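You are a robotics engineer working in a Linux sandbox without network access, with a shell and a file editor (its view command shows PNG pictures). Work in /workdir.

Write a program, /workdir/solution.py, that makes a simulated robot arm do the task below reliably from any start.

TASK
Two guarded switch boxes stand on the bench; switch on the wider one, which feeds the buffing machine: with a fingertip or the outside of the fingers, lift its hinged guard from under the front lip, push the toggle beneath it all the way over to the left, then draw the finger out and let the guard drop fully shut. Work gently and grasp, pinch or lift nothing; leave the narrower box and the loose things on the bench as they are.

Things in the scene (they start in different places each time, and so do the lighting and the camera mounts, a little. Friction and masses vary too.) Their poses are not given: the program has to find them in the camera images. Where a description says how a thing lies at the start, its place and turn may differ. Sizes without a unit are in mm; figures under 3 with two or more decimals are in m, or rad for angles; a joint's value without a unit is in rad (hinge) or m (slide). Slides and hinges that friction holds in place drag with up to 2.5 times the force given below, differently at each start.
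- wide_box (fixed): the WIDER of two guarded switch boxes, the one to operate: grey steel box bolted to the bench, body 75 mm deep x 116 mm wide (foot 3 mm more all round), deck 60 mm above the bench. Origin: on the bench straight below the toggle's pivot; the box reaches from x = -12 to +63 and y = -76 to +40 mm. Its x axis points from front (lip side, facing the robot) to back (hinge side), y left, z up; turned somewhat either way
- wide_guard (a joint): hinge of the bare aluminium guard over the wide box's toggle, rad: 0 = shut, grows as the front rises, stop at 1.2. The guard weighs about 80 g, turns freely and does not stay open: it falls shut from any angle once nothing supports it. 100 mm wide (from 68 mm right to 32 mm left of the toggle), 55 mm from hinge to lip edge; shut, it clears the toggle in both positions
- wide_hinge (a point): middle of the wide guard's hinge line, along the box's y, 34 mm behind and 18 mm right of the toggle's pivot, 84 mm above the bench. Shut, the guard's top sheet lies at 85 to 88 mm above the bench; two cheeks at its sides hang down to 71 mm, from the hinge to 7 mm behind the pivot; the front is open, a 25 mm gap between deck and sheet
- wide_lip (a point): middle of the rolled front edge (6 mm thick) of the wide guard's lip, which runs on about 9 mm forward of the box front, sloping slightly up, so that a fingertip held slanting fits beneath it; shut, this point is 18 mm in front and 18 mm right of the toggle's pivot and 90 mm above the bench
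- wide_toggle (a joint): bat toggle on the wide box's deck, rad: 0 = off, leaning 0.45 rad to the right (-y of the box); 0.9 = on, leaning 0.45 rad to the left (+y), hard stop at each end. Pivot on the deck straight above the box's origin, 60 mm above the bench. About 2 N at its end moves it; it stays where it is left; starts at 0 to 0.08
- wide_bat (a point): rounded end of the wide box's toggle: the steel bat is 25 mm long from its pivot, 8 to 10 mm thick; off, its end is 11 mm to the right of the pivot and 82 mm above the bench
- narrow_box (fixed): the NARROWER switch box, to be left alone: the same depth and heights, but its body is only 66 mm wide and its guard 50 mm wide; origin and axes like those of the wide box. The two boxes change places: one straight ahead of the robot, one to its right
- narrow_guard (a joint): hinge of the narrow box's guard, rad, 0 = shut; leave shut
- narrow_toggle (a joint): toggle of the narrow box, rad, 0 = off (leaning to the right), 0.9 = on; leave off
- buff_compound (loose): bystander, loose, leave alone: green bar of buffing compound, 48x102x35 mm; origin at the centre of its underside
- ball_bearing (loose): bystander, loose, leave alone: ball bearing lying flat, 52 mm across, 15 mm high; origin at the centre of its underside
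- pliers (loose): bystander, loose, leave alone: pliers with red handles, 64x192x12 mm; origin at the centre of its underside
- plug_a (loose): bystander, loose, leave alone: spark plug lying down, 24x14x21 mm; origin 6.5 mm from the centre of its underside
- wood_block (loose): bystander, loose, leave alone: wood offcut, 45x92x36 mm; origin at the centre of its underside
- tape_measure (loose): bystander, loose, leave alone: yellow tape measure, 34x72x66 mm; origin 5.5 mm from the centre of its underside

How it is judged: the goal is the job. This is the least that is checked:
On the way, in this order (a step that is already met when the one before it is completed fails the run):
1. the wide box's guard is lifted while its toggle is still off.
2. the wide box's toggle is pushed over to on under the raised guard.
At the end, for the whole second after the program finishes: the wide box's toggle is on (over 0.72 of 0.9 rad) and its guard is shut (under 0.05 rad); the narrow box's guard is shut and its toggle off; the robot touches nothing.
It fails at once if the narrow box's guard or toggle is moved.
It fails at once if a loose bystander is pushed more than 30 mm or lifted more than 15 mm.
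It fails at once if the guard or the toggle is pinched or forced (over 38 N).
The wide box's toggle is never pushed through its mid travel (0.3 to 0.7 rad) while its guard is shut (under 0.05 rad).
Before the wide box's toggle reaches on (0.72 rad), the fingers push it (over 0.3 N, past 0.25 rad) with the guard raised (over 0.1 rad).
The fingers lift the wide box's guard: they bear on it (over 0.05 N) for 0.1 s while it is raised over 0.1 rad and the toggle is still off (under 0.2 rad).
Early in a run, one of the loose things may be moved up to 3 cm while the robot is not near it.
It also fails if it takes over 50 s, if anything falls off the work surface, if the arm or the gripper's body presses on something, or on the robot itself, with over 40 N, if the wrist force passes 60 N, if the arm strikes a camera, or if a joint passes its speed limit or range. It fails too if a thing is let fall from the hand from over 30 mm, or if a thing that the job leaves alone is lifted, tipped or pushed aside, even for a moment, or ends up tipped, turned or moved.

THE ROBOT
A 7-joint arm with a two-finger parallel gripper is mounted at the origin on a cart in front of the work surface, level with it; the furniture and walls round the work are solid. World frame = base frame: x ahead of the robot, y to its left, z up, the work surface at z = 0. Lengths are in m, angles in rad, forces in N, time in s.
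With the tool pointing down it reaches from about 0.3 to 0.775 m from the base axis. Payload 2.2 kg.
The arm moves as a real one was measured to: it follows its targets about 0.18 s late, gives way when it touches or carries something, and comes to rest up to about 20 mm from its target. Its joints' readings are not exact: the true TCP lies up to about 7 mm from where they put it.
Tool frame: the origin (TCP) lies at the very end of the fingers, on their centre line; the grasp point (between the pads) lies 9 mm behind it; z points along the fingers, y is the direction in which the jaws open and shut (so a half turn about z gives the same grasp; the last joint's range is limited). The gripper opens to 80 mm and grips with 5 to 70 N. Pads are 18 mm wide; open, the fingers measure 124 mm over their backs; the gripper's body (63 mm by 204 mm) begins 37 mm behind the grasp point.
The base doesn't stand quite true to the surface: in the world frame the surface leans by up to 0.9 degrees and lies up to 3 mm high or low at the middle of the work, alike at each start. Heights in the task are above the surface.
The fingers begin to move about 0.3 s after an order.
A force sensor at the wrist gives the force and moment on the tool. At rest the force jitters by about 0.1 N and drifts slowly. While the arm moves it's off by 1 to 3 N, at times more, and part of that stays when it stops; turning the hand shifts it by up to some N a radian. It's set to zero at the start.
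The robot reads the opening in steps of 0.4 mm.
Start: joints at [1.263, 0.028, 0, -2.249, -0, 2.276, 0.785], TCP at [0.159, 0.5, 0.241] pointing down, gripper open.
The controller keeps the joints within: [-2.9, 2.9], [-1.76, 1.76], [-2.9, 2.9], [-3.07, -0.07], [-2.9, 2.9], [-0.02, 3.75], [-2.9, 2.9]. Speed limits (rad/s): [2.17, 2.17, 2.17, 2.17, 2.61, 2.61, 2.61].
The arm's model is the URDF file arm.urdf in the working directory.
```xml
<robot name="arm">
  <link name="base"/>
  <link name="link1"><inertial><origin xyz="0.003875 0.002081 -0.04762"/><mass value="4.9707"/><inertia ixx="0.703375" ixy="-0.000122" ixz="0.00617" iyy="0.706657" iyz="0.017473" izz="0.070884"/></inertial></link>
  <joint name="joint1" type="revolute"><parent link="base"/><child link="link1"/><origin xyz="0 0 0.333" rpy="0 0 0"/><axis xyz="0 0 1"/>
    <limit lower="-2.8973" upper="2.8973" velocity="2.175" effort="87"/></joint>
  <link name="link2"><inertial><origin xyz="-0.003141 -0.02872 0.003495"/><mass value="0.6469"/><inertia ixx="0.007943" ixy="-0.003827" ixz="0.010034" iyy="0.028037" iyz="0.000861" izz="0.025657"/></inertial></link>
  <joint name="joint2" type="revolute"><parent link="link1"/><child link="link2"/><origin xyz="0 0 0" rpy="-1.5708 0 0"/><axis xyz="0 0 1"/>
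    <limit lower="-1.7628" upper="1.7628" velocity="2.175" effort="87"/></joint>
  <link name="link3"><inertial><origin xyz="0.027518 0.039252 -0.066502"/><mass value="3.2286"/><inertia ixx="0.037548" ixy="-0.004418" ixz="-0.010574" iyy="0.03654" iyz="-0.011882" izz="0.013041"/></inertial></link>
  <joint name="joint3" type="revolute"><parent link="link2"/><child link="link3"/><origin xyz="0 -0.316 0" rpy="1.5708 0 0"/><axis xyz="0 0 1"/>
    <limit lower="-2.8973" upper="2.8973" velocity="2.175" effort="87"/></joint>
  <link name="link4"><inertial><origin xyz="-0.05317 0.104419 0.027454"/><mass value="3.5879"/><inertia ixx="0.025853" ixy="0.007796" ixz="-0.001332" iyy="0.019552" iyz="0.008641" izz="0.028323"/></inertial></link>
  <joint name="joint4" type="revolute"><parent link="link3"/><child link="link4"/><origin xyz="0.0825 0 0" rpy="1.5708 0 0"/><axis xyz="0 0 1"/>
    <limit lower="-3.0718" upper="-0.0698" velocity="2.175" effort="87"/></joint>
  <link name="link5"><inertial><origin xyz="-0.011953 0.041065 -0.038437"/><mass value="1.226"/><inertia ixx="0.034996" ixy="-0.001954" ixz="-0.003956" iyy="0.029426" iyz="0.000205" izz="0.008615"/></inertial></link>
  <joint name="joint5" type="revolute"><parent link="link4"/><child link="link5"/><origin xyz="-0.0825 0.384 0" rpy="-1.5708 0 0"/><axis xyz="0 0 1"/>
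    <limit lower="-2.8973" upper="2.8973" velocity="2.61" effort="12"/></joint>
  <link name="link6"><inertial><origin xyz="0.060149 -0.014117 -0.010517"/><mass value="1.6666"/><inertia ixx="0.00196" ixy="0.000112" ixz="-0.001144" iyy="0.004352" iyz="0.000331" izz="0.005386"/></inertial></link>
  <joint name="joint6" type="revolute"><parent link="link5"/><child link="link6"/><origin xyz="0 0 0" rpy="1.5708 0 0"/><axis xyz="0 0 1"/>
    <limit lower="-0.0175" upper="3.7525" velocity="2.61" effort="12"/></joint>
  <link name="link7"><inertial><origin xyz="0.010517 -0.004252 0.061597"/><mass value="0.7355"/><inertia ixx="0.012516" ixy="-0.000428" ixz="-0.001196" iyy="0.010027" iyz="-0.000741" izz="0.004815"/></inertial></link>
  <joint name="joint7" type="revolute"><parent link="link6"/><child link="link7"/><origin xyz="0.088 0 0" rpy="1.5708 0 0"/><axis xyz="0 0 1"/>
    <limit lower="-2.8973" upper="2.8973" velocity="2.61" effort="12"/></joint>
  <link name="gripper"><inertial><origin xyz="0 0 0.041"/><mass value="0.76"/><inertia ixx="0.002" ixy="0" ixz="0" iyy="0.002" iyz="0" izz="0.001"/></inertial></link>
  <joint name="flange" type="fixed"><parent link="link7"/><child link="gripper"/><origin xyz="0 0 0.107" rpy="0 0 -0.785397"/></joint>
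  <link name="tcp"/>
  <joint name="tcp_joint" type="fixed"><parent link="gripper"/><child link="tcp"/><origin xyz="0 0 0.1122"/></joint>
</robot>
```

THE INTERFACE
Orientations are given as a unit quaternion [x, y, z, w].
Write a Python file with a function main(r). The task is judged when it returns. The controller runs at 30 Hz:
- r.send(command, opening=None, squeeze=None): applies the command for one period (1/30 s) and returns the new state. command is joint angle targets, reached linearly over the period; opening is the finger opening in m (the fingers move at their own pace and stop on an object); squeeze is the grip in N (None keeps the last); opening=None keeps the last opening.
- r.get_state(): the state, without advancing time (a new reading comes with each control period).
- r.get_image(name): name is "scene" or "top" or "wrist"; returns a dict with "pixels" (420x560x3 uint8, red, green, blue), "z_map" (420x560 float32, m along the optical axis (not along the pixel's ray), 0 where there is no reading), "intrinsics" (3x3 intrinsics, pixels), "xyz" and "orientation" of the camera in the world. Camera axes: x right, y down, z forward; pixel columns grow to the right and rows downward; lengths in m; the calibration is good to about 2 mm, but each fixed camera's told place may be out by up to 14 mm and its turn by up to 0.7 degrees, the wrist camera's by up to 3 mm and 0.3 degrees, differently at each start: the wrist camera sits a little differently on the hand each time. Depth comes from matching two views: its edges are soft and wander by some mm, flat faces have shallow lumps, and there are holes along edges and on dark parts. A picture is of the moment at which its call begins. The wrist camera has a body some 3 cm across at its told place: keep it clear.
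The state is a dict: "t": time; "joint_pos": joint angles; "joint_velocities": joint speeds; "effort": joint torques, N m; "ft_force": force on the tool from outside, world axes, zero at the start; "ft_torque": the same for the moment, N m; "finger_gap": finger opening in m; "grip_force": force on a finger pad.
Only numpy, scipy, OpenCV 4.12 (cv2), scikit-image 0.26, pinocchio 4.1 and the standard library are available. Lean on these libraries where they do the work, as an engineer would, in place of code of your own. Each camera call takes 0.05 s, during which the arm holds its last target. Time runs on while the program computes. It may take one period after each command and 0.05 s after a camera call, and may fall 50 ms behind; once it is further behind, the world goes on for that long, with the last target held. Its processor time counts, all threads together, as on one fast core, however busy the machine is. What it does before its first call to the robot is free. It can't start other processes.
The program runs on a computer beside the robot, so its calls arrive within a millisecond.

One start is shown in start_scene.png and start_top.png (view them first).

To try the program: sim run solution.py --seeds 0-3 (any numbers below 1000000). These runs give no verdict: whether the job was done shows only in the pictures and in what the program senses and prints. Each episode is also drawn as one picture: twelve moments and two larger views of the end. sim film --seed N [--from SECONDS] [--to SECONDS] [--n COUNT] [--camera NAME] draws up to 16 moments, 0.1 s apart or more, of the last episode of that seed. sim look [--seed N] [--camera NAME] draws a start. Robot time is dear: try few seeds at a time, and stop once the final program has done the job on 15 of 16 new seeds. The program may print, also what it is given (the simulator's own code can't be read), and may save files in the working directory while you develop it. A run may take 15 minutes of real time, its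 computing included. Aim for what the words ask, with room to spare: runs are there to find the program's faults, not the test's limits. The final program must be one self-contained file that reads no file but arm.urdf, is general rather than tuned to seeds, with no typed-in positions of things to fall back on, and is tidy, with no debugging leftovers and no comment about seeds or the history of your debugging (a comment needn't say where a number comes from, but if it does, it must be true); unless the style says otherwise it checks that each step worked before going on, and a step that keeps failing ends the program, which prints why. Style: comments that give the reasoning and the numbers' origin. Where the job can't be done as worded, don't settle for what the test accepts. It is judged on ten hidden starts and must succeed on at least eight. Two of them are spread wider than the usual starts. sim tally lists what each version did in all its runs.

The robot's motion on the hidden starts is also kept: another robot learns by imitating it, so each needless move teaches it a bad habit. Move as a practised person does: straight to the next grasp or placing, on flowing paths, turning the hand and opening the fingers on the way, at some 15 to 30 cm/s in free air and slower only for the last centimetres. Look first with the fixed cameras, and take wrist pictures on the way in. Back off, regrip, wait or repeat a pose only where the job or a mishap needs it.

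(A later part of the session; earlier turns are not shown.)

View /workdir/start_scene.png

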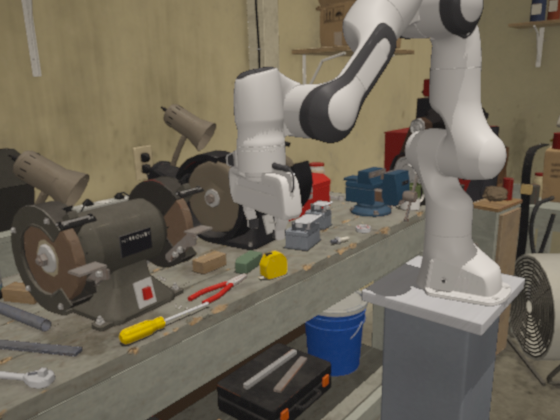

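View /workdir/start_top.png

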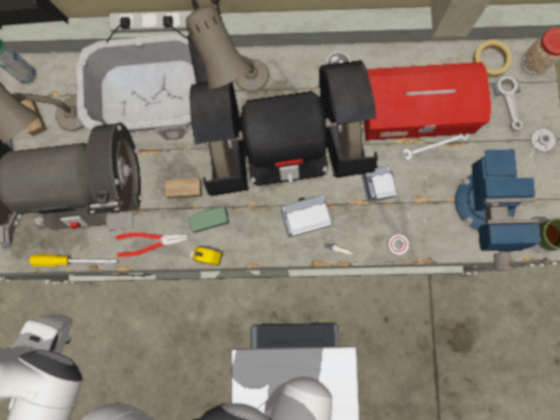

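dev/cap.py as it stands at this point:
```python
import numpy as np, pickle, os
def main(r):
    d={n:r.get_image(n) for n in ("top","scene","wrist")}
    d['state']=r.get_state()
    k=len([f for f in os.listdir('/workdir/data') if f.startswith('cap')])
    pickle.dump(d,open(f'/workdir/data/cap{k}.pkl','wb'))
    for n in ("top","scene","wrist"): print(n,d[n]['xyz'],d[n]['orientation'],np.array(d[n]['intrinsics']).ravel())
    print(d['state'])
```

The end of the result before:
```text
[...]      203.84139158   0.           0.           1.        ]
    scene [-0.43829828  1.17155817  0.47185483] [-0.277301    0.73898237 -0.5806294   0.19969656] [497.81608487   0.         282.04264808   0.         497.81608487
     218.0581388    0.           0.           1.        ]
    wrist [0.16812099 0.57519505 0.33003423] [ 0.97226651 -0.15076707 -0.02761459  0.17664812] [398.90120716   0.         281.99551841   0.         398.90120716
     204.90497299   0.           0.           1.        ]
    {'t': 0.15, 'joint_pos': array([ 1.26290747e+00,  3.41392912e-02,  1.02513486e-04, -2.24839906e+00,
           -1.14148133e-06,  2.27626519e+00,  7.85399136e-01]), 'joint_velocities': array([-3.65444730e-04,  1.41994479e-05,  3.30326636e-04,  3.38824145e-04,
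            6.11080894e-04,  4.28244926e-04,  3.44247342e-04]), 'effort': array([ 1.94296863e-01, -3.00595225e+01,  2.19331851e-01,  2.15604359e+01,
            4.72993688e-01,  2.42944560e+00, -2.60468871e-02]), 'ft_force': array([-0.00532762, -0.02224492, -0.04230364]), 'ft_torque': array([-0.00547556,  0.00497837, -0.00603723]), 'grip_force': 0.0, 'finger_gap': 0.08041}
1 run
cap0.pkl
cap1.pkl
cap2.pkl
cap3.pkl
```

```bash
cd /workdir; cat > dev/util.py <<'E'
import numpy as np, cv2, pickle
from scipy.spatial.transform import Rotation as Rot
def cloud(im):
    z=im['z_map'];K=np.array(im['intrinsics']);v,u=np.mgrid[:z.shape[0],:z.shape[1]]
    p=np.stack([(u-K[0,2])/K[0,0]*z,(v-K[1,2])/K[1,1]*z,z],-1)
    return p@Rot.from_quat(im['orientation']).as_matrix().T+im['xyz'], z>0
def cm(a,lo,hi,ok=None):
    o=cv2.applyColorMap(np.clip((a-lo)/(hi-lo)*255,0,255).astype(np.uint8),cv2.COLORMAP_TURBO)
    if ok is not None:o[~ok]=0
    return o
E
cat > dev/v1.py <<'E'
from util import *
rows=[]
for k in range(4):
    d=pickle.load(open(f'../data/cap{k}.pkl','rb'));P,ok=cloud(d['top'])
    a=d['top']['pixels'][130:290,180:500,::-1];b=cm(P[...,2],-.02,.14,ok)[130:290,180:500]
    rows.append(cv2.resize(np.hstack([a,b]),None,fx=2.4,fy=2.4,interpolation=cv2.INTER_NEAREST))
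cv2.imwrite('../pics/m.png',np.vstack(rows))
# height map
d=pickle.load(open(f'../data/cap1.pkl','rb'))
H=np.full((500,700),-1.)
for n in('top','scene'):
    P,ok=cloud(d[n]);p=P[ok]
    i=((1.1-p[:,0])/.002).astype(int);j=((.7-p[:,1])/.002).astype(int);m=(i>=0)&(i<500)&(j>=0)&(j<700)
    np.maximum.at(H,(i[m],j[m]),p[m,2])
H=cv2.dilate(H,np.ones((2,2)))
o=cv2.resize(cm(H,-.02,.4,H>-1),None,fx=2,fy=2,interpolation=cv2.INTER_NEAREST)
for x in np.arange(.2,1.1,.1): cv2.line(o,(0,int((1.1-x)*1000)),(1400,int((1.1-x)*1000)),(255,255,255));cv2.putText(o,'%.1f'%x,(0,int((1.1-x)*1000)),0,.5,(255,255,255))
for x in np.arange(-.6,.7,.1): cv2.line(o,(int((.7-x)*1000),0),(int((.7-x)*1000),1000),(255,255,255));cv2.putText(o,'%.1f'%x,(int((.7-x)*1000),15),0,.5,(255,255,255))
cv2.imwrite('../pics/h.png',o)
E
cd dev; python3 v1.py
```

View /workdir/pics/m.png

View /workdir/pics/h.png

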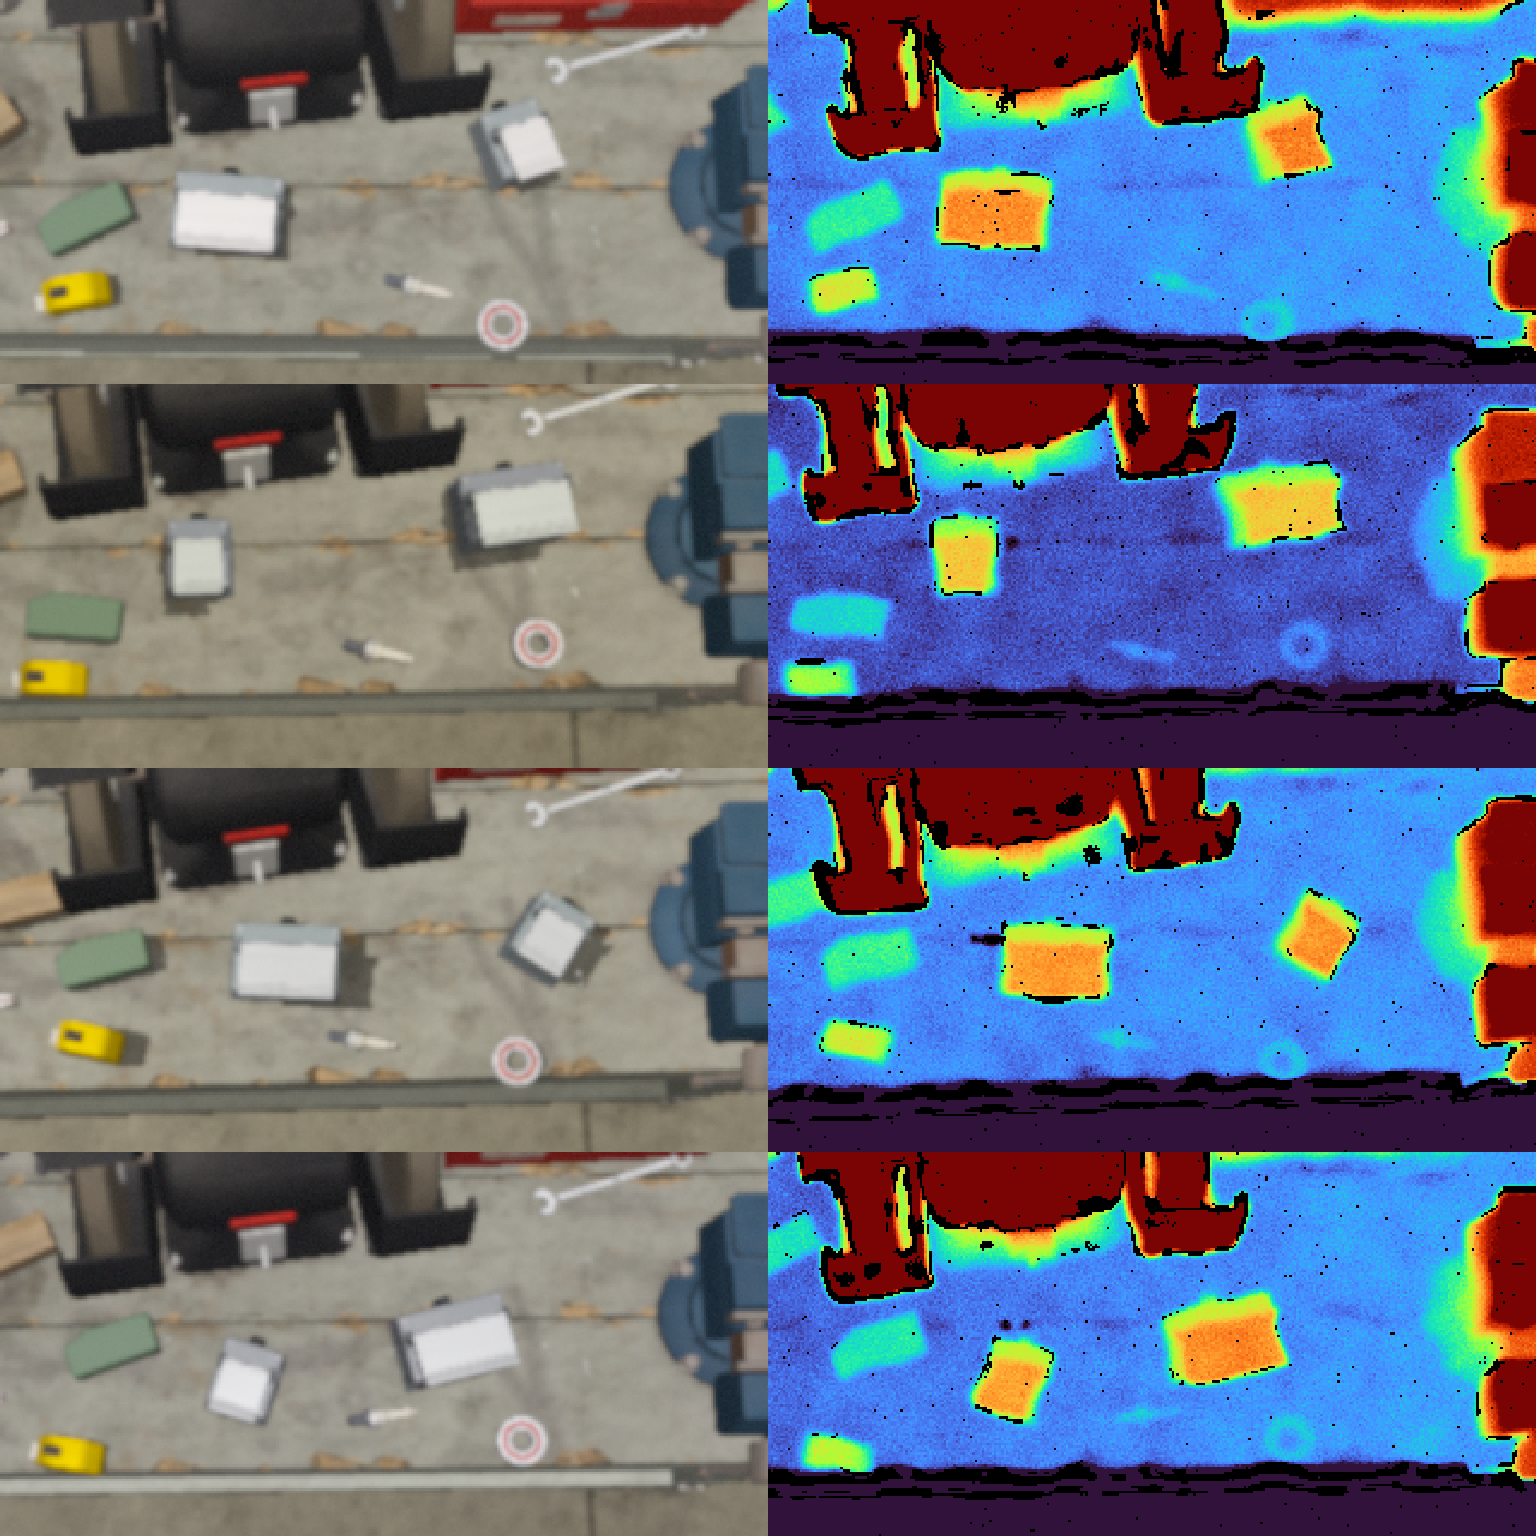

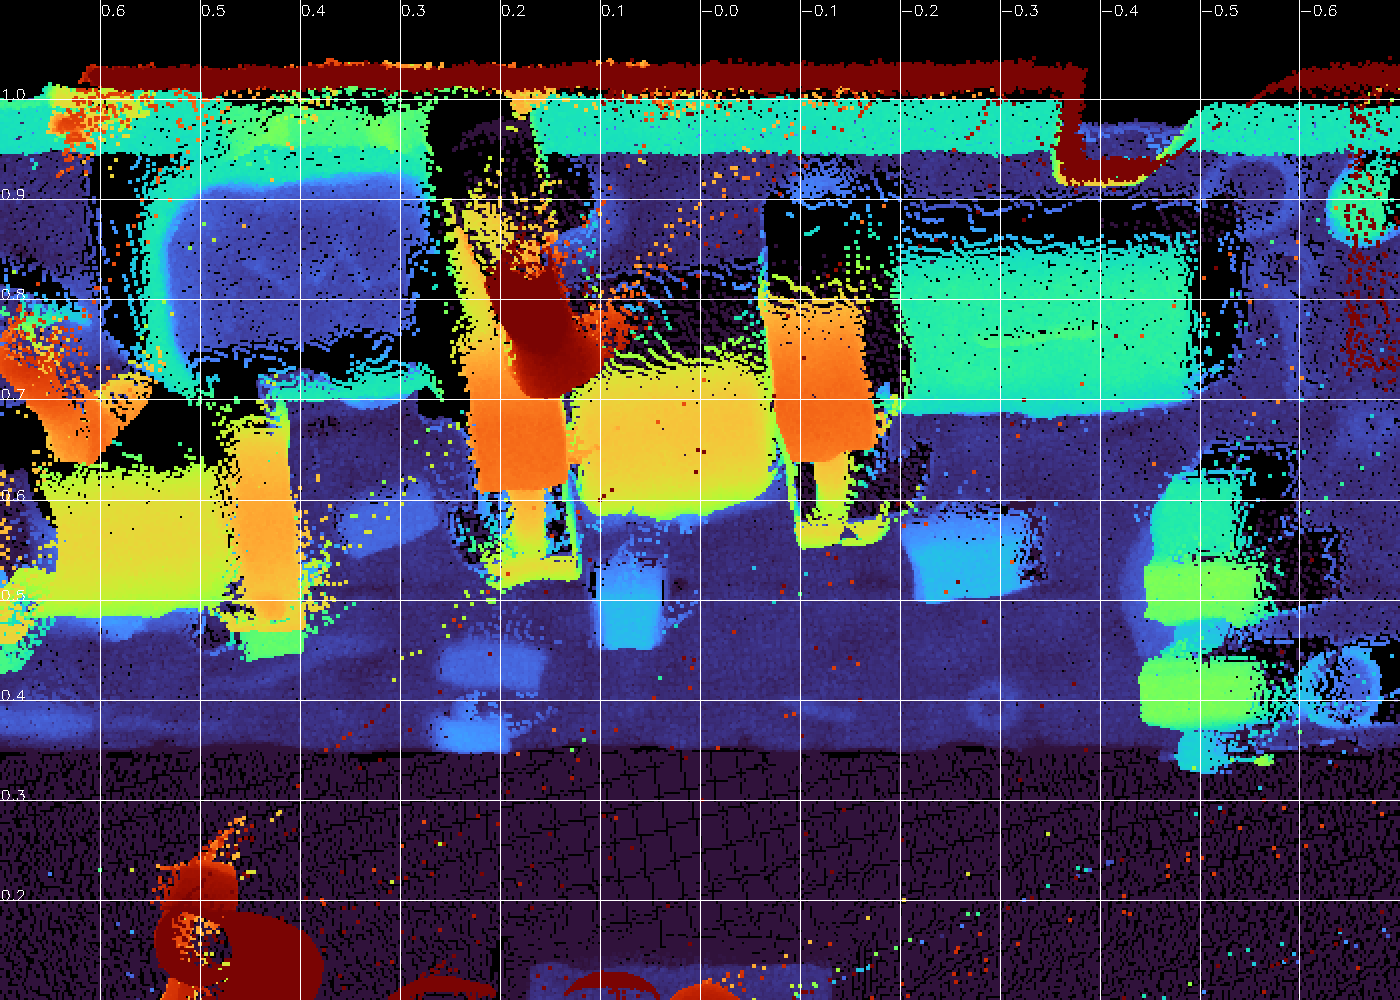

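```bash
cd /workdir; rm pics/look_*; for s in $(seq 4 27); do sim look --seed $s --camera top >/dev/null; done; python3 -c "
import cv2,numpy as np,glob,re
fs=sorted(glob.glob('pics/look_*.png'),key=lambda f:int(re.findall(r'\d+',f)[0]))
im=[cv2.resize(cv2.imread(f)[140:290,170:490],None,fx=1.3,fy=1.3) for f in fs]
for k,i in enumerate(im): cv2.putText(i,str(k+4),(5,190),0,.7,(0,255,255),2)
cv2.imwrite('pics/m.png',np.vstack([np.hstack(im[i:i+4]) for i in range(0,24,4)]))"
cat > dev/ik1.py <<'E'
import numpy as np, pinocchio as pin
from scipy.optimize import minimize
m=pin.buildModelFromUrdf('../arm.urdf');d=m.createData();f=m.getFrameId('tcp')
def fk(q): pin.framesForwardKinematics(m,d,q);return d.oMf[f].copy()
def Rt(th,yaw):
    z=np.array([np.cos(th),0,-np.sin(th)]);x=np.array([np.sin(th),0,np.cos(th)])
    return pin.rpy.rpyToMatrix(0,0,yaw)@np.c_[x,np.cross(z,x),z]
q0=np.array([1.263,0.028,0,-2.249,0,2.276,.785]);print(fk(q0))
lo,hi=m.lowerPositionLimit,m.upperPositionLimit
np.set_printoptions(precision=2,suppress=True,linewidth=150)
for th in(40,45,50,55):
  for x,y in((.42,.05),(.46,.05),(.46,-.27)):
    for yaw in(-25,0,25):
        T=pin.SE3(Rt(np.radians(th),np.radians(yaw)),np.array([x,y,.08]))
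        best=None
        for s in(0,.6,-.6):
            qs=np.array([np.arctan2(y,x)-s,.2,s,-2.6,0,3.4,.785])
            r=minimize(lambda q:q[2]**2+.3*q[4]**2,qs,bounds=list(zip(lo+.08,hi-.08)),constraints={'type':'eq','fun':lambda q:pin.log6(fk(q).actInv(T)).vector},method='SLSQP')
            if r.success and (best is None or r.fun<best.fun):best=r
        if best is None: print(th,x,y,yaw,'none');continue
        fk(best.x);print(th,x,y,yaw,best.x,'wrist',d.oMi[5].translation,'elbow',d.oMi[4].translation)
E
cd dev; python3 ik1.py
```

View /workdir/pics/m.png

```text
  R =
    0.302581     0.953124 -0.000309958
    0.953123    -0.302581 -0.000950778
-0.000999997 -7.74053e-06    -0.999999
  p = 0.158988  0.50013  0.24085

40 0.42 0.05 -25 none
40 0.42 0.05 0 none
40 0.42 0.05 25 none
40 0.46 0.05 -25 none
40 0.46 0.05 0 none
40 0.46 0.05 25 none
40 0.46 -0.27 -25 none
40 0.46 -0.27 0 [-1.66  0.87  0.85 -2.57 -0.33  3.67 -0.06] wrist [ 0.25 -0.2   0.18] elbow [ 0.04 -0.28  0.49]
40 0.46 -0.27 25 [-1.48  0.92  0.58 -1.95 -2.19  3.67  1.51] wrist [ 0.29 -0.41  0.17] elbow [ 0.07 -0.29  0.47]
45 0.42 0.05 -25 none
45 0.42 0.05 0 none
45 0.42 0.05 25 none
45 0.46 0.05 -25 none
45 0.46 0.05 0 none
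45 0.46 0.05 25 none
45 0.46 -0.27 -25 none
45 0.46 -0.27 0 [-1.36  0.66  0.53 -2.51 -0.68  3.67  0.47] wrist [ 0.25 -0.24  0.18] elbow [ 0.09 -0.24  0.54]
45 0.46 -0.27 25 [-1.38  0.84  0.5  -1.95 -2.21  3.67  1.6 ] wrist [ 0.31 -0.41  0.19] elbow [ 0.09 -0.27  0.49]
50 0.42 0.05 -25 [ 1.35  0.62 -0.88 -2.88  0.3   3.67  1.6 ] wrist [0.22 0.07 0.21] elbow [0.11 0.21 0.56]
50 0.42 0.05 0 none
50 0.42 0.05 25 none
50 0.46 0.05 -25 [ 1.03  0.54 -0.58 -2.73  0.61  3.67  1.2 ] wrist [0.26 0.1  0.2 ] elbow [0.15 0.17 0.57]
50 0.46 0.05 0 none
50 0.46 0.05 25 none
50 0.46 -0.27 -25 none
50 0.46 -0.27 0 [-1.02  0.56  0.18 -2.43 -0.97  3.67  0.9 ] wrist [ 0.25 -0.28  0.19] elbow [ 0.14 -0.19  0.56]
50 0.46 -0.27 25 [-1.28  0.78  0.43 -1.92 -2.28  3.67  1.74] wrist [ 0.33 -0.41  0.22] elbow [ 0.11 -0.25  0.5 ]
55 0.42 0.05 -25 [ 0.86  0.4  -0.36 -2.8   0.77  3.67  1.01] wrist [0.23 0.12 0.21] elbow [0.15 0.13 0.59]
55 0.42 0.05 0 none
55 0.42 0.05 25 none
55 0.46 0.05 -25 [ 0.59  0.43 -0.13 -2.65  0.94  3.67  0.75] wrist [0.28 0.14 0.21] elbow [0.18 0.11 0.59]
55 0.46 0.05 0 none
55 0.46 0.05 25 none
55 0.46 -0.27 -25 [-0.63  0.45  0.04 -2.58 -0.16  3.64  0.79] wrist [ 0.28 -0.19  0.21] elbow [ 0.17 -0.12  0.58]
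55 0.46 -0.27 0 [-1.18  0.54  0.35 -2.43 -0.99  3.49  0.9 ] wrist [ 0.26 -0.28  0.21] elbow [ 0.11 -0.2   0.56]
55 0.46 -0.27 25 [-1.73  0.73  1.   -2.45 -0.06  3.05 -0.51] wrist [ 0.29 -0.25  0.25] elbow [ 0.03 -0.25  0.54]
```

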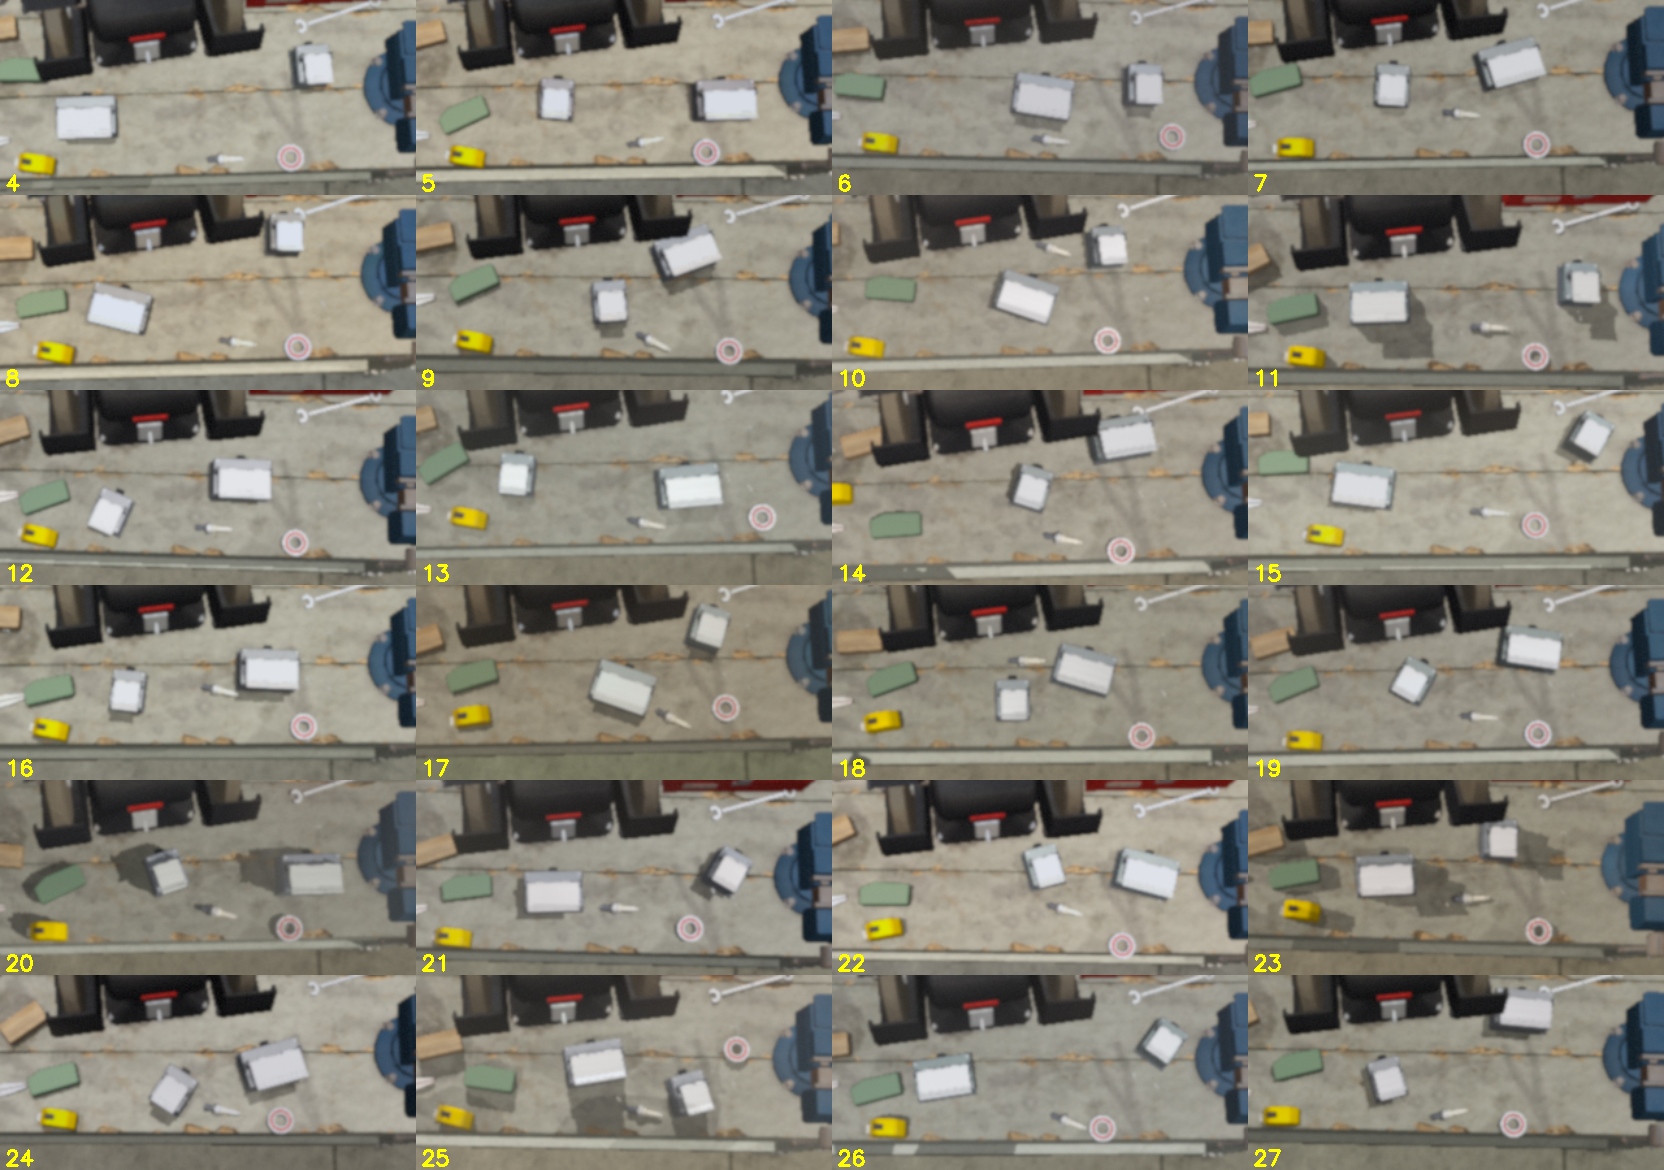

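```bash
cd /workdir/dev; cat > ik2.py <<'E'
import numpy as np, pinocchio as pin
from scipy.optimize import least_squares
m=pin.buildModelFromUrdf('../arm.urdf');d=m.createData();f=m.getFrameId('tcp')
def fk(q): pin.framesForwardKinematics(m,d,q);return d.oMf[f].copy()
def Rt(th,yaw):
    z=np.array([np.cos(th),0,-np.sin(th)]);x=np.array([np.sin(th),0,np.cos(th)])
    return pin.rpy.rpyToMatrix(0,0,yaw)@np.c_[x,np.cross(z,x),z]
q0=np.array([1.263,0.028,0,-2.249,0,2.276,.785])
lo,hi=m.lowerPositionLimit,m.upperPositionLimit
np.set_printoptions(precision=2,suppress=True,linewidth=170)
rng=np.random.default_rng(0)
def ik(T,q):
    for i in range(60):
        e=pin.log6(fk(q).actInv(T)).vector
        if np.linalg.norm(e)<1e-5:return q
        J=pin.computeFrameJacobian(m,d,q,f)
        dq=J.T@np.linalg.solve(J@J.T+1e-4*np.eye(6),e)
        q=q+dq*min(1,.4/np.abs(dq).max())
if __name__=='__main__':
 for th in(35,45,52):
  for x,y,yaw in((.41,.05,0),(.45,.05,0),(.45,.05,-15),(.45,.05,15),(.45,-.1,-15),(.48,-.27,0),(.48,-.27,-15),(.56,-.25,15)):
        T=pin.SE3(Rt(np.radians(th),np.radians(yaw)),np.array([x,y,.08]))
        S=[]
        for k in range(700):
            q=ik(T,rng.uniform(lo,hi))
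            if q is None: continue
            q=(q-(lo+hi)/2+np.pi)%(2*np.pi)-np.pi+(lo+hi)/2
            S.append((np.minimum(q-lo,hi-q).min(),q))
        G=[s for s in S if s[0]>.1]
        if not G: print(th,x,y,yaw,'none',max(s[0] for s in S));continue
        mg,q=min(G,key=lambda s:np.linalg.norm(s[1]-q0))
        fk(q);print(th,x,y,yaw,len(G),q,'%.2f'%mg,'wrist',d.oMi[5].translation,'elbow',d.oMi[4].translation)
E
OMP_NUM_THREADS=1 python3 ik2.py
```

```text
35 0.41 0.05 0 none -0.02170209055067973
35 0.45 0.05 0 none 0.0017074110474193382
35 0.45 0.05 -15 113 [ 2.04  1.57 -1.05 -2.59  2.69  2.67 -0.03] 0.19 wrist [0.26 0.17 0.16] elbow [-0.08  0.31  0.29]
35 0.45 0.05 15 none 0.052450586384085174
35 0.45 -0.1 -15 none -0.03633171225600895
35 0.48 -0.27 0 205 [ 1.01 -1.57 -2.02 -2.26 -2.38  2.82  1.38] 0.19 wrist [ 0.26 -0.32  0.15] elbow [-0.1  -0.31  0.3 ]
35 0.48 -0.27 -15 130 [ 0.82  1.08 -1.18 -2.47  2.7   2.12 -1.2 ] 0.19 wrist [ 0.35 -0.15  0.23] elbow [0.26 0.16 0.45]
35 0.56 -0.25 15 302 [ 1.53 -1.13 -2.19 -2.28 -0.48  3.39 -0.16] 0.36 wrist [ 0.34 -0.24  0.16] elbow [ 0.06 -0.31  0.42]
45 0.41 0.05 0 98 [ 2.09  1.44 -1.13 -2.8   2.67  2.34 -0.33] 0.23 wrist [0.23 0.13 0.21] elbow [-0.09  0.31  0.34]
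45 0.45 0.05 0 98 [ 1.86  1.25 -1.2  -2.67  2.63  2.43 -0.57] 0.27 wrist [0.28 0.14 0.22] elbow [-0.01  0.32  0.4 ]
45 0.45 0.05 -15 140 [ 1.96  1.44 -1.13 -2.61  2.44  2.57 -0.  ] 0.33 wrist [0.27 0.16 0.19] elbow [-0.05  0.32  0.34]
45 0.45 0.05 15 163 [ 1.75  1.12 -1.26 -2.72  2.61  2.21 -0.95] 0.29 wrist [0.29 0.1  0.25] elbow [0.02 0.3  0.45]
45 0.45 -0.1 -15 96 [ 1.54  1.35 -1.2  -2.68  2.63  2.31 -0.54] 0.27 wrist [0.31 0.03 0.22] elbow [0.09 0.31 0.37]
45 0.48 -0.27 0 273 [ 1.55 -0.82 -2.24 -2.52 -0.09  3.58 -0.15] 0.17 wrist [ 0.29 -0.2   0.2 ] elbow [ 0.06 -0.27  0.51]
45 0.48 -0.27 -15 193 [ 0.78  0.99 -1.18 -2.41  2.43  2.27 -1.09] 0.46 wrist [ 0.37 -0.15  0.25] elbow [0.25 0.14 0.48]
45 0.56 -0.25 15 297 [ 1.66 -0.93 -2.26 -2.28 -0.37  3.31 -0.06] 0.45 wrist [ 0.35 -0.24  0.19] elbow [ 0.09 -0.28  0.48]
52 0.41 0.05 0 137 [ 1.96  1.2  -1.23 -2.76  2.46  2.41 -0.44] 0.31 wrist [0.25 0.13 0.23] elbow [-0.04  0.31  0.42]
52 0.45 0.05 0 148 [ 1.8   1.14 -1.23 -2.64  2.41  2.46 -0.52] 0.43 wrist [0.3  0.13 0.24] elbow [0.01 0.31 0.44]
52 0.45 0.05 -15 157 [ 1.84  1.2  -1.18 -2.59  2.28  2.63 -0.1 ] 0.48 wrist [0.29 0.16 0.22] elbow [-0.01  0.32  0.42]
52 0.45 0.05 15 163 [ 1.7   0.98 -1.28 -2.67  2.39  2.33 -0.93] 0.40 wrist [0.31 0.1  0.26] elbow [0.04 0.28 0.49]
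52 0.45 -0.1 -15 131 [ 1.44  1.14 -1.25 -2.63  2.41  2.4  -0.6 ] 0.44 wrist [0.33 0.02 0.24] elbow [0.12 0.29 0.44]
52 0.48 -0.27 0 323 [-0.86  0.57  0.04 -2.34 -1.1   3.65  1.11] 0.10 wrist [ 0.28 -0.3   0.2 ] elbow [ 0.16 -0.18  0.56]
52 0.48 -0.27 -15 225 [-0.88  0.52  0.24 -2.52 -0.32  3.65  0.67] 0.10 wrist [ 0.29 -0.21  0.2 ] elbow [ 0.16 -0.16  0.57]
52 0.56 -0.25 15 284 [ 1.75 -0.82 -2.33 -2.25 -0.41  3.21  0.08] 0.54 wrist [ 0.36 -0.24  0.21] elbow [ 0.11 -0.25  0.51]
```

```bash
cd /workdir/dev; cat > ik3.py <<'E'
from ik2 import *
def pick(T,q):
    for i in range(300):
        e=pin.log6(fk(q).actInv(T)).vector
        J=pin.computeFrameJacobian(m,d,q,f);Ji=np.linalg.pinv(J)
        g=1/np.maximum(q-lo,.02)**2-1/np.maximum(hi-q,.02)**2
        dq=Ji@e+(np.eye(7)-Ji@J)@g*.01
        q=q+dq*min(1,.2/np.abs(dq).max())
    return q
qs=np.array([1.7,1.15,-1.2,-2.6,2.45,2.4,-.55])
for th in (45,50):
  for x,y,yaw in((.37,.1,0),(.41,.1,10),(.41,.05,-20),(.40,-.1,-20),(.45,-.1,-25),(.45,-.1,20),(.48,-.3,-15),(.48,-.3,25),(.6,-.25,15),(.62,-.25,-15)):
    T=pin.SE3(Rt(np.radians(th),np.radians(yaw)),np.array([x,y,.08]))
    q=pick(T,qs);fk(q);print(th,x,y,yaw,q,'%.2f'%np.minimum(q-lo,hi-q).min(),'wrist',d.oMi[5].translation,'elbow',d.oMi[4].translation,'smin %.3f'%np.linalg.svd(pin.computeFrameJacobian(m,d,q,f))[1][-1])
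for x,y in((.41,.03),(.48,-.27)):
  q1=pick(pin.SE3(Rt(np.radians(50),0),np.array([x,y,.1])),qs)
  for s in np.linspace(0,1,11):
    q=q0+(q1-q0)*s;T=fk(q);print(q,T.translation,'z',T.rotation[:,2],'x',T.rotation[:,0])
E
OMP_NUM_THREADS=1 python3 ik3.py; cd ..; for s in 27 9 14 18 4; do sim run dev/cap.py --seeds $s >/dev/null; done; ls data; python3 -c "
import cv2,pickle,numpy as np
o=[cv2.resize(pickle.load(open(f'data/cap{k}.pkl','rb'))['scene']['pixels'][130:290,160:380,::-1],None,fx=3.5,fy=3.5,interpolation=cv2.INTER_CUBIC) for k in (4,5,6,7)]
cv2.imwrite('pics/m.png',np.vstack([np.hstack(o[:2]),np.hstack(o[2:])]))"
```

View /workdir/pics/m.png

```text
45 0.37 0.1 0 [ 2.26  1.27 -1.11 -2.81  2.67  2.57 -0.29] 0.23 wrist [0.19 0.18 0.21] elbow [-0.14  0.29  0.39] smin 0.158
45 0.41 0.1 10 [ 2.02  1.13 -1.21 -2.75  2.7   2.43 -0.74] 0.20 wrist [0.24 0.16 0.23] elbow [-0.06  0.3   0.44] smin 0.164
45 0.41 0.05 -20 [ 1.97  1.22 -1.1  -2.65  2.49  2.79 -0.08] 0.40 wrist [0.25 0.18 0.19] elbow [-0.05  0.31  0.41] smin 0.163
45 0.4 -0.1 -20 [ 1.61  1.2  -1.19 -2.78  2.7   2.44 -0.62] 0.20 wrist [0.27 0.04 0.22] elbow [0.07 0.31 0.42] smin 0.164
45 0.45 -0.1 -25 [ 1.49  1.21 -1.18 -2.6   2.6   2.57 -0.5 ] 0.29 wrist [0.33 0.05 0.22] elbow [0.1  0.3  0.41] smin 0.184
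45 0.45 -0.1 20 [ 0.51  0.3  -0.77 -2.6   2.17  2.45 -1.8 ] 0.47 wrist [ 0.34 -0.09  0.29] elbow [0.16 0.02 0.62] smin 0.156
45 0.48 -0.3 -15 [ 0.33  0.6  -0.85 -2.31  2.36  2.53 -1.45] 0.54 wrist [ 0.39 -0.2   0.27] elbow [0.23 0.02 0.56] smin 0.187
45 0.48 -0.3 25 [-0.16  0.51 -0.55 -2.21  1.63  2.23 -1.64] 0.86 wrist [ 0.36 -0.29  0.28] elbow [ 0.21 -0.08  0.57] smin 0.206
45 0.6 -0.25 15 [-0.03  0.62 -0.44 -2.01  1.85  2.47 -1.44] 1.05 wrist [ 0.47 -0.21  0.27] elbow [ 0.24 -0.04  0.55] smin 0.192
45 0.62 -0.25 -15 [ 0.41  0.83 -0.77 -1.94  2.31  2.71 -1.11] 0.59 wrist [ 0.51 -0.13  0.26] elbow [0.27 0.06 0.5 ] smin 0.155
50 0.37 0.1 0 [ 2.14  1.05 -1.19 -2.78  2.57  2.64 -0.46] 0.29 wrist [0.21 0.18 0.23] elbow [-0.09  0.29  0.46] smin 0.148
50 0.41 0.1 10 [ 1.92  0.92 -1.24 -2.71  2.57  2.54 -0.85] 0.33 wrist [0.26 0.16 0.25] elbow [-0.02  0.28  0.5 ] smin 0.150
50 0.41 0.05 -20 [ 1.88  1.06 -1.13 -2.64  2.4   2.82 -0.16] 0.43 wrist [0.26 0.18 0.21] elbow [-0.02  0.3   0.46] smin 0.153
50 0.4 -0.1 -20 [ 1.5   0.98 -1.24 -2.74  2.57  2.54 -0.75] 0.33 wrist [0.3  0.03 0.25] elbow [0.1  0.27 0.49] smin 0.151
50 0.45 -0.1 -25 [ 1.4   1.03 -1.18 -2.57  2.48  2.65 -0.57] 0.42 wrist [0.35 0.04 0.24] elbow [0.12 0.27 0.47] smin 0.172
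50 0.45 -0.1 20 [ 0.59  0.31 -0.81 -2.58  2.1   2.53 -1.69] 0.50 wrist [ 0.35 -0.08  0.29] elbow [0.16 0.03 0.62] smin 0.151
50 0.48 -0.3 -15 [ 0.32  0.6  -0.83 -2.28  2.21  2.61 -1.32] 0.68 wrist [ 0.4  -0.2   0.28] elbow [0.23 0.01 0.56] smin 0.178
50 0.48 -0.3 25 [-0.1   0.51 -0.58 -2.21  1.56  2.3  -1.56] 0.87 wrist [ 0.37 -0.28  0.29] elbow [ 0.21 -0.07  0.57] smin 0.202
50 0.6 -0.25 15 [ 0.02  0.63 -0.47 -1.99  1.73  2.52 -1.31] 1.08 wrist [ 0.48 -0.2   0.28] elbow [ 0.25 -0.03  0.54] smin 0.186
50 0.62 -0.25 -15 [ 0.34  0.79 -0.69 -1.92  2.09  2.79 -0.96] 0.81 wrist [ 0.52 -0.13  0.26] elbow [0.27 0.04 0.51] smin 0.136
[ 1.26  0.03  0.   -2.25  0.    2.28  0.79] [0.16 0.5  0.24] z [-0. -0. -1.] x [ 0.3   0.95 -0.  ]
[ 1.32  0.11 -0.13 -2.3   0.25  2.31  0.62] [0.17 0.48 0.18] z [-0.19 -0.01 -0.98] x [ 0.38  0.92 -0.08]
[ 1.38  0.19 -0.27 -2.35  0.51  2.34  0.45] [0.18 0.45 0.13] z [-0.32  0.03 -0.95] x [ 0.47  0.87 -0.14]
[ 1.43  0.27 -0.4  -2.4   0.76  2.37  0.29] [0.2  0.41 0.09] z [-0.39  0.1  -0.92] x [ 0.58  0.8  -0.16]
[ 1.49  0.35 -0.53 -2.45  1.01  2.41  0.12] [0.22 0.38 0.05] z [-0.38  0.18 -0.91] x [ 0.7   0.7  -0.15]
[ 1.55  0.44 -0.66 -2.5   1.26  2.44 -0.04] [0.26 0.33 0.03] z [-0.3   0.26 -0.92] x [ 0.81  0.58 -0.1 ]
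[ 1.6   0.52 -0.8  -2.55  1.52  2.47 -0.21] [0.29 0.28 0.01] z [-0.15  0.3  -0.94] x [ 0.9   0.44 -0.01]
[ 1.66  0.6  -0.93 -2.6   1.77  2.5  -0.37] [0.33 0.22 0.01] z [ 0.03  0.29 -0.96] x [0.95 0.3  0.13]
[ 1.72  0.68 -1.06 -2.65  2.02  2.53 -0.54] [0.36 0.15 0.03] z [ 0.25  0.23 -0.94] x [0.94 0.17 0.29]
[ 1.77  0.76 -1.19 -2.7   2.27  2.57 -0.7 ] [0.39 0.09 0.06] z [ 0.46  0.13 -0.88] x [0.88 0.07 0.47]
[ 1.83  0.84 -1.33 -2.75  2.53  2.6  -0.87] [0.41 0.03 0.1 ] z [ 0.64  0.   -0.77] x [ 0.77 -0.    0.64]
[ 1.26  0.03  0.   -2.25  0.    2.28  0.79] [0.16 0.5  0.24] z [-0. -0. -1.] x [ 0.3   0.95 -0.  ]
[ 1.16  0.07 -0.08 -2.26  0.2   2.3   0.56] [0.23 0.47 0.22] z [-0.13  0.05 -0.99] x [ 0.39  0.92 -0.  ]
[ 1.06  0.11 -0.15 -2.27  0.4   2.33  0.34] [0.29 0.44 0.2 ] z [-0.21  0.16 -0.96] x [0.49 0.87 0.04]
[ 0.96  0.15 -0.23 -2.28  0.6   2.36  0.12] [0.36 0.39 0.18] z [-0.22  0.29 -0.93] x [0.59 0.8  0.1 ]
[ 0.86  0.2  -0.31 -2.29  0.79  2.39 -0.1 ] [0.42 0.33 0.16] z [-0.17  0.41 -0.9 ] x [0.69 0.7  0.19]
[ 0.76  0.24 -0.39 -2.29  0.99  2.42 -0.32] [0.48 0.25 0.15] z [-0.05  0.5  -0.87] x [0.77 0.56 0.28]
[ 0.66  0.28 -0.46 -2.3   1.19  2.45 -0.54] [0.52 0.16 0.14] z [ 0.12  0.53 -0.84] x [0.82 0.42 0.38]
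[ 0.56  0.32 -0.54 -2.31  1.39  2.47 -0.76] [0.54 0.06 0.12] z [ 0.29  0.5  -0.82] x [0.84 0.28 0.47]
[ 0.46  0.36 -0.62 -2.32  1.59  2.5  -0.98] [ 0.55 -0.05  0.11] z [ 0.46  0.39 -0.8 ] x [0.82 0.15 0.55]
[ 0.36  0.41 -0.7  -2.33  1.79  2.53 -1.2 ] [ 0.52 -0.16  0.1 ] z [ 0.58  0.22 -0.78] x [0.79 0.06 0.61]
[ 0.26  0.45 -0.77 -2.34  1.99  2.56 -1.42] [ 0.48 -0.27  0.1 ] z [ 0.64 -0.   -0.77] x [0.77 0.   0.64]
cap0.pkl
cap1.pkl
cap2.pkl
cap3.pkl
cap4.pkl
cap5.pkl
cap6.pkl
cap7.pkl
cap8.pkl
```

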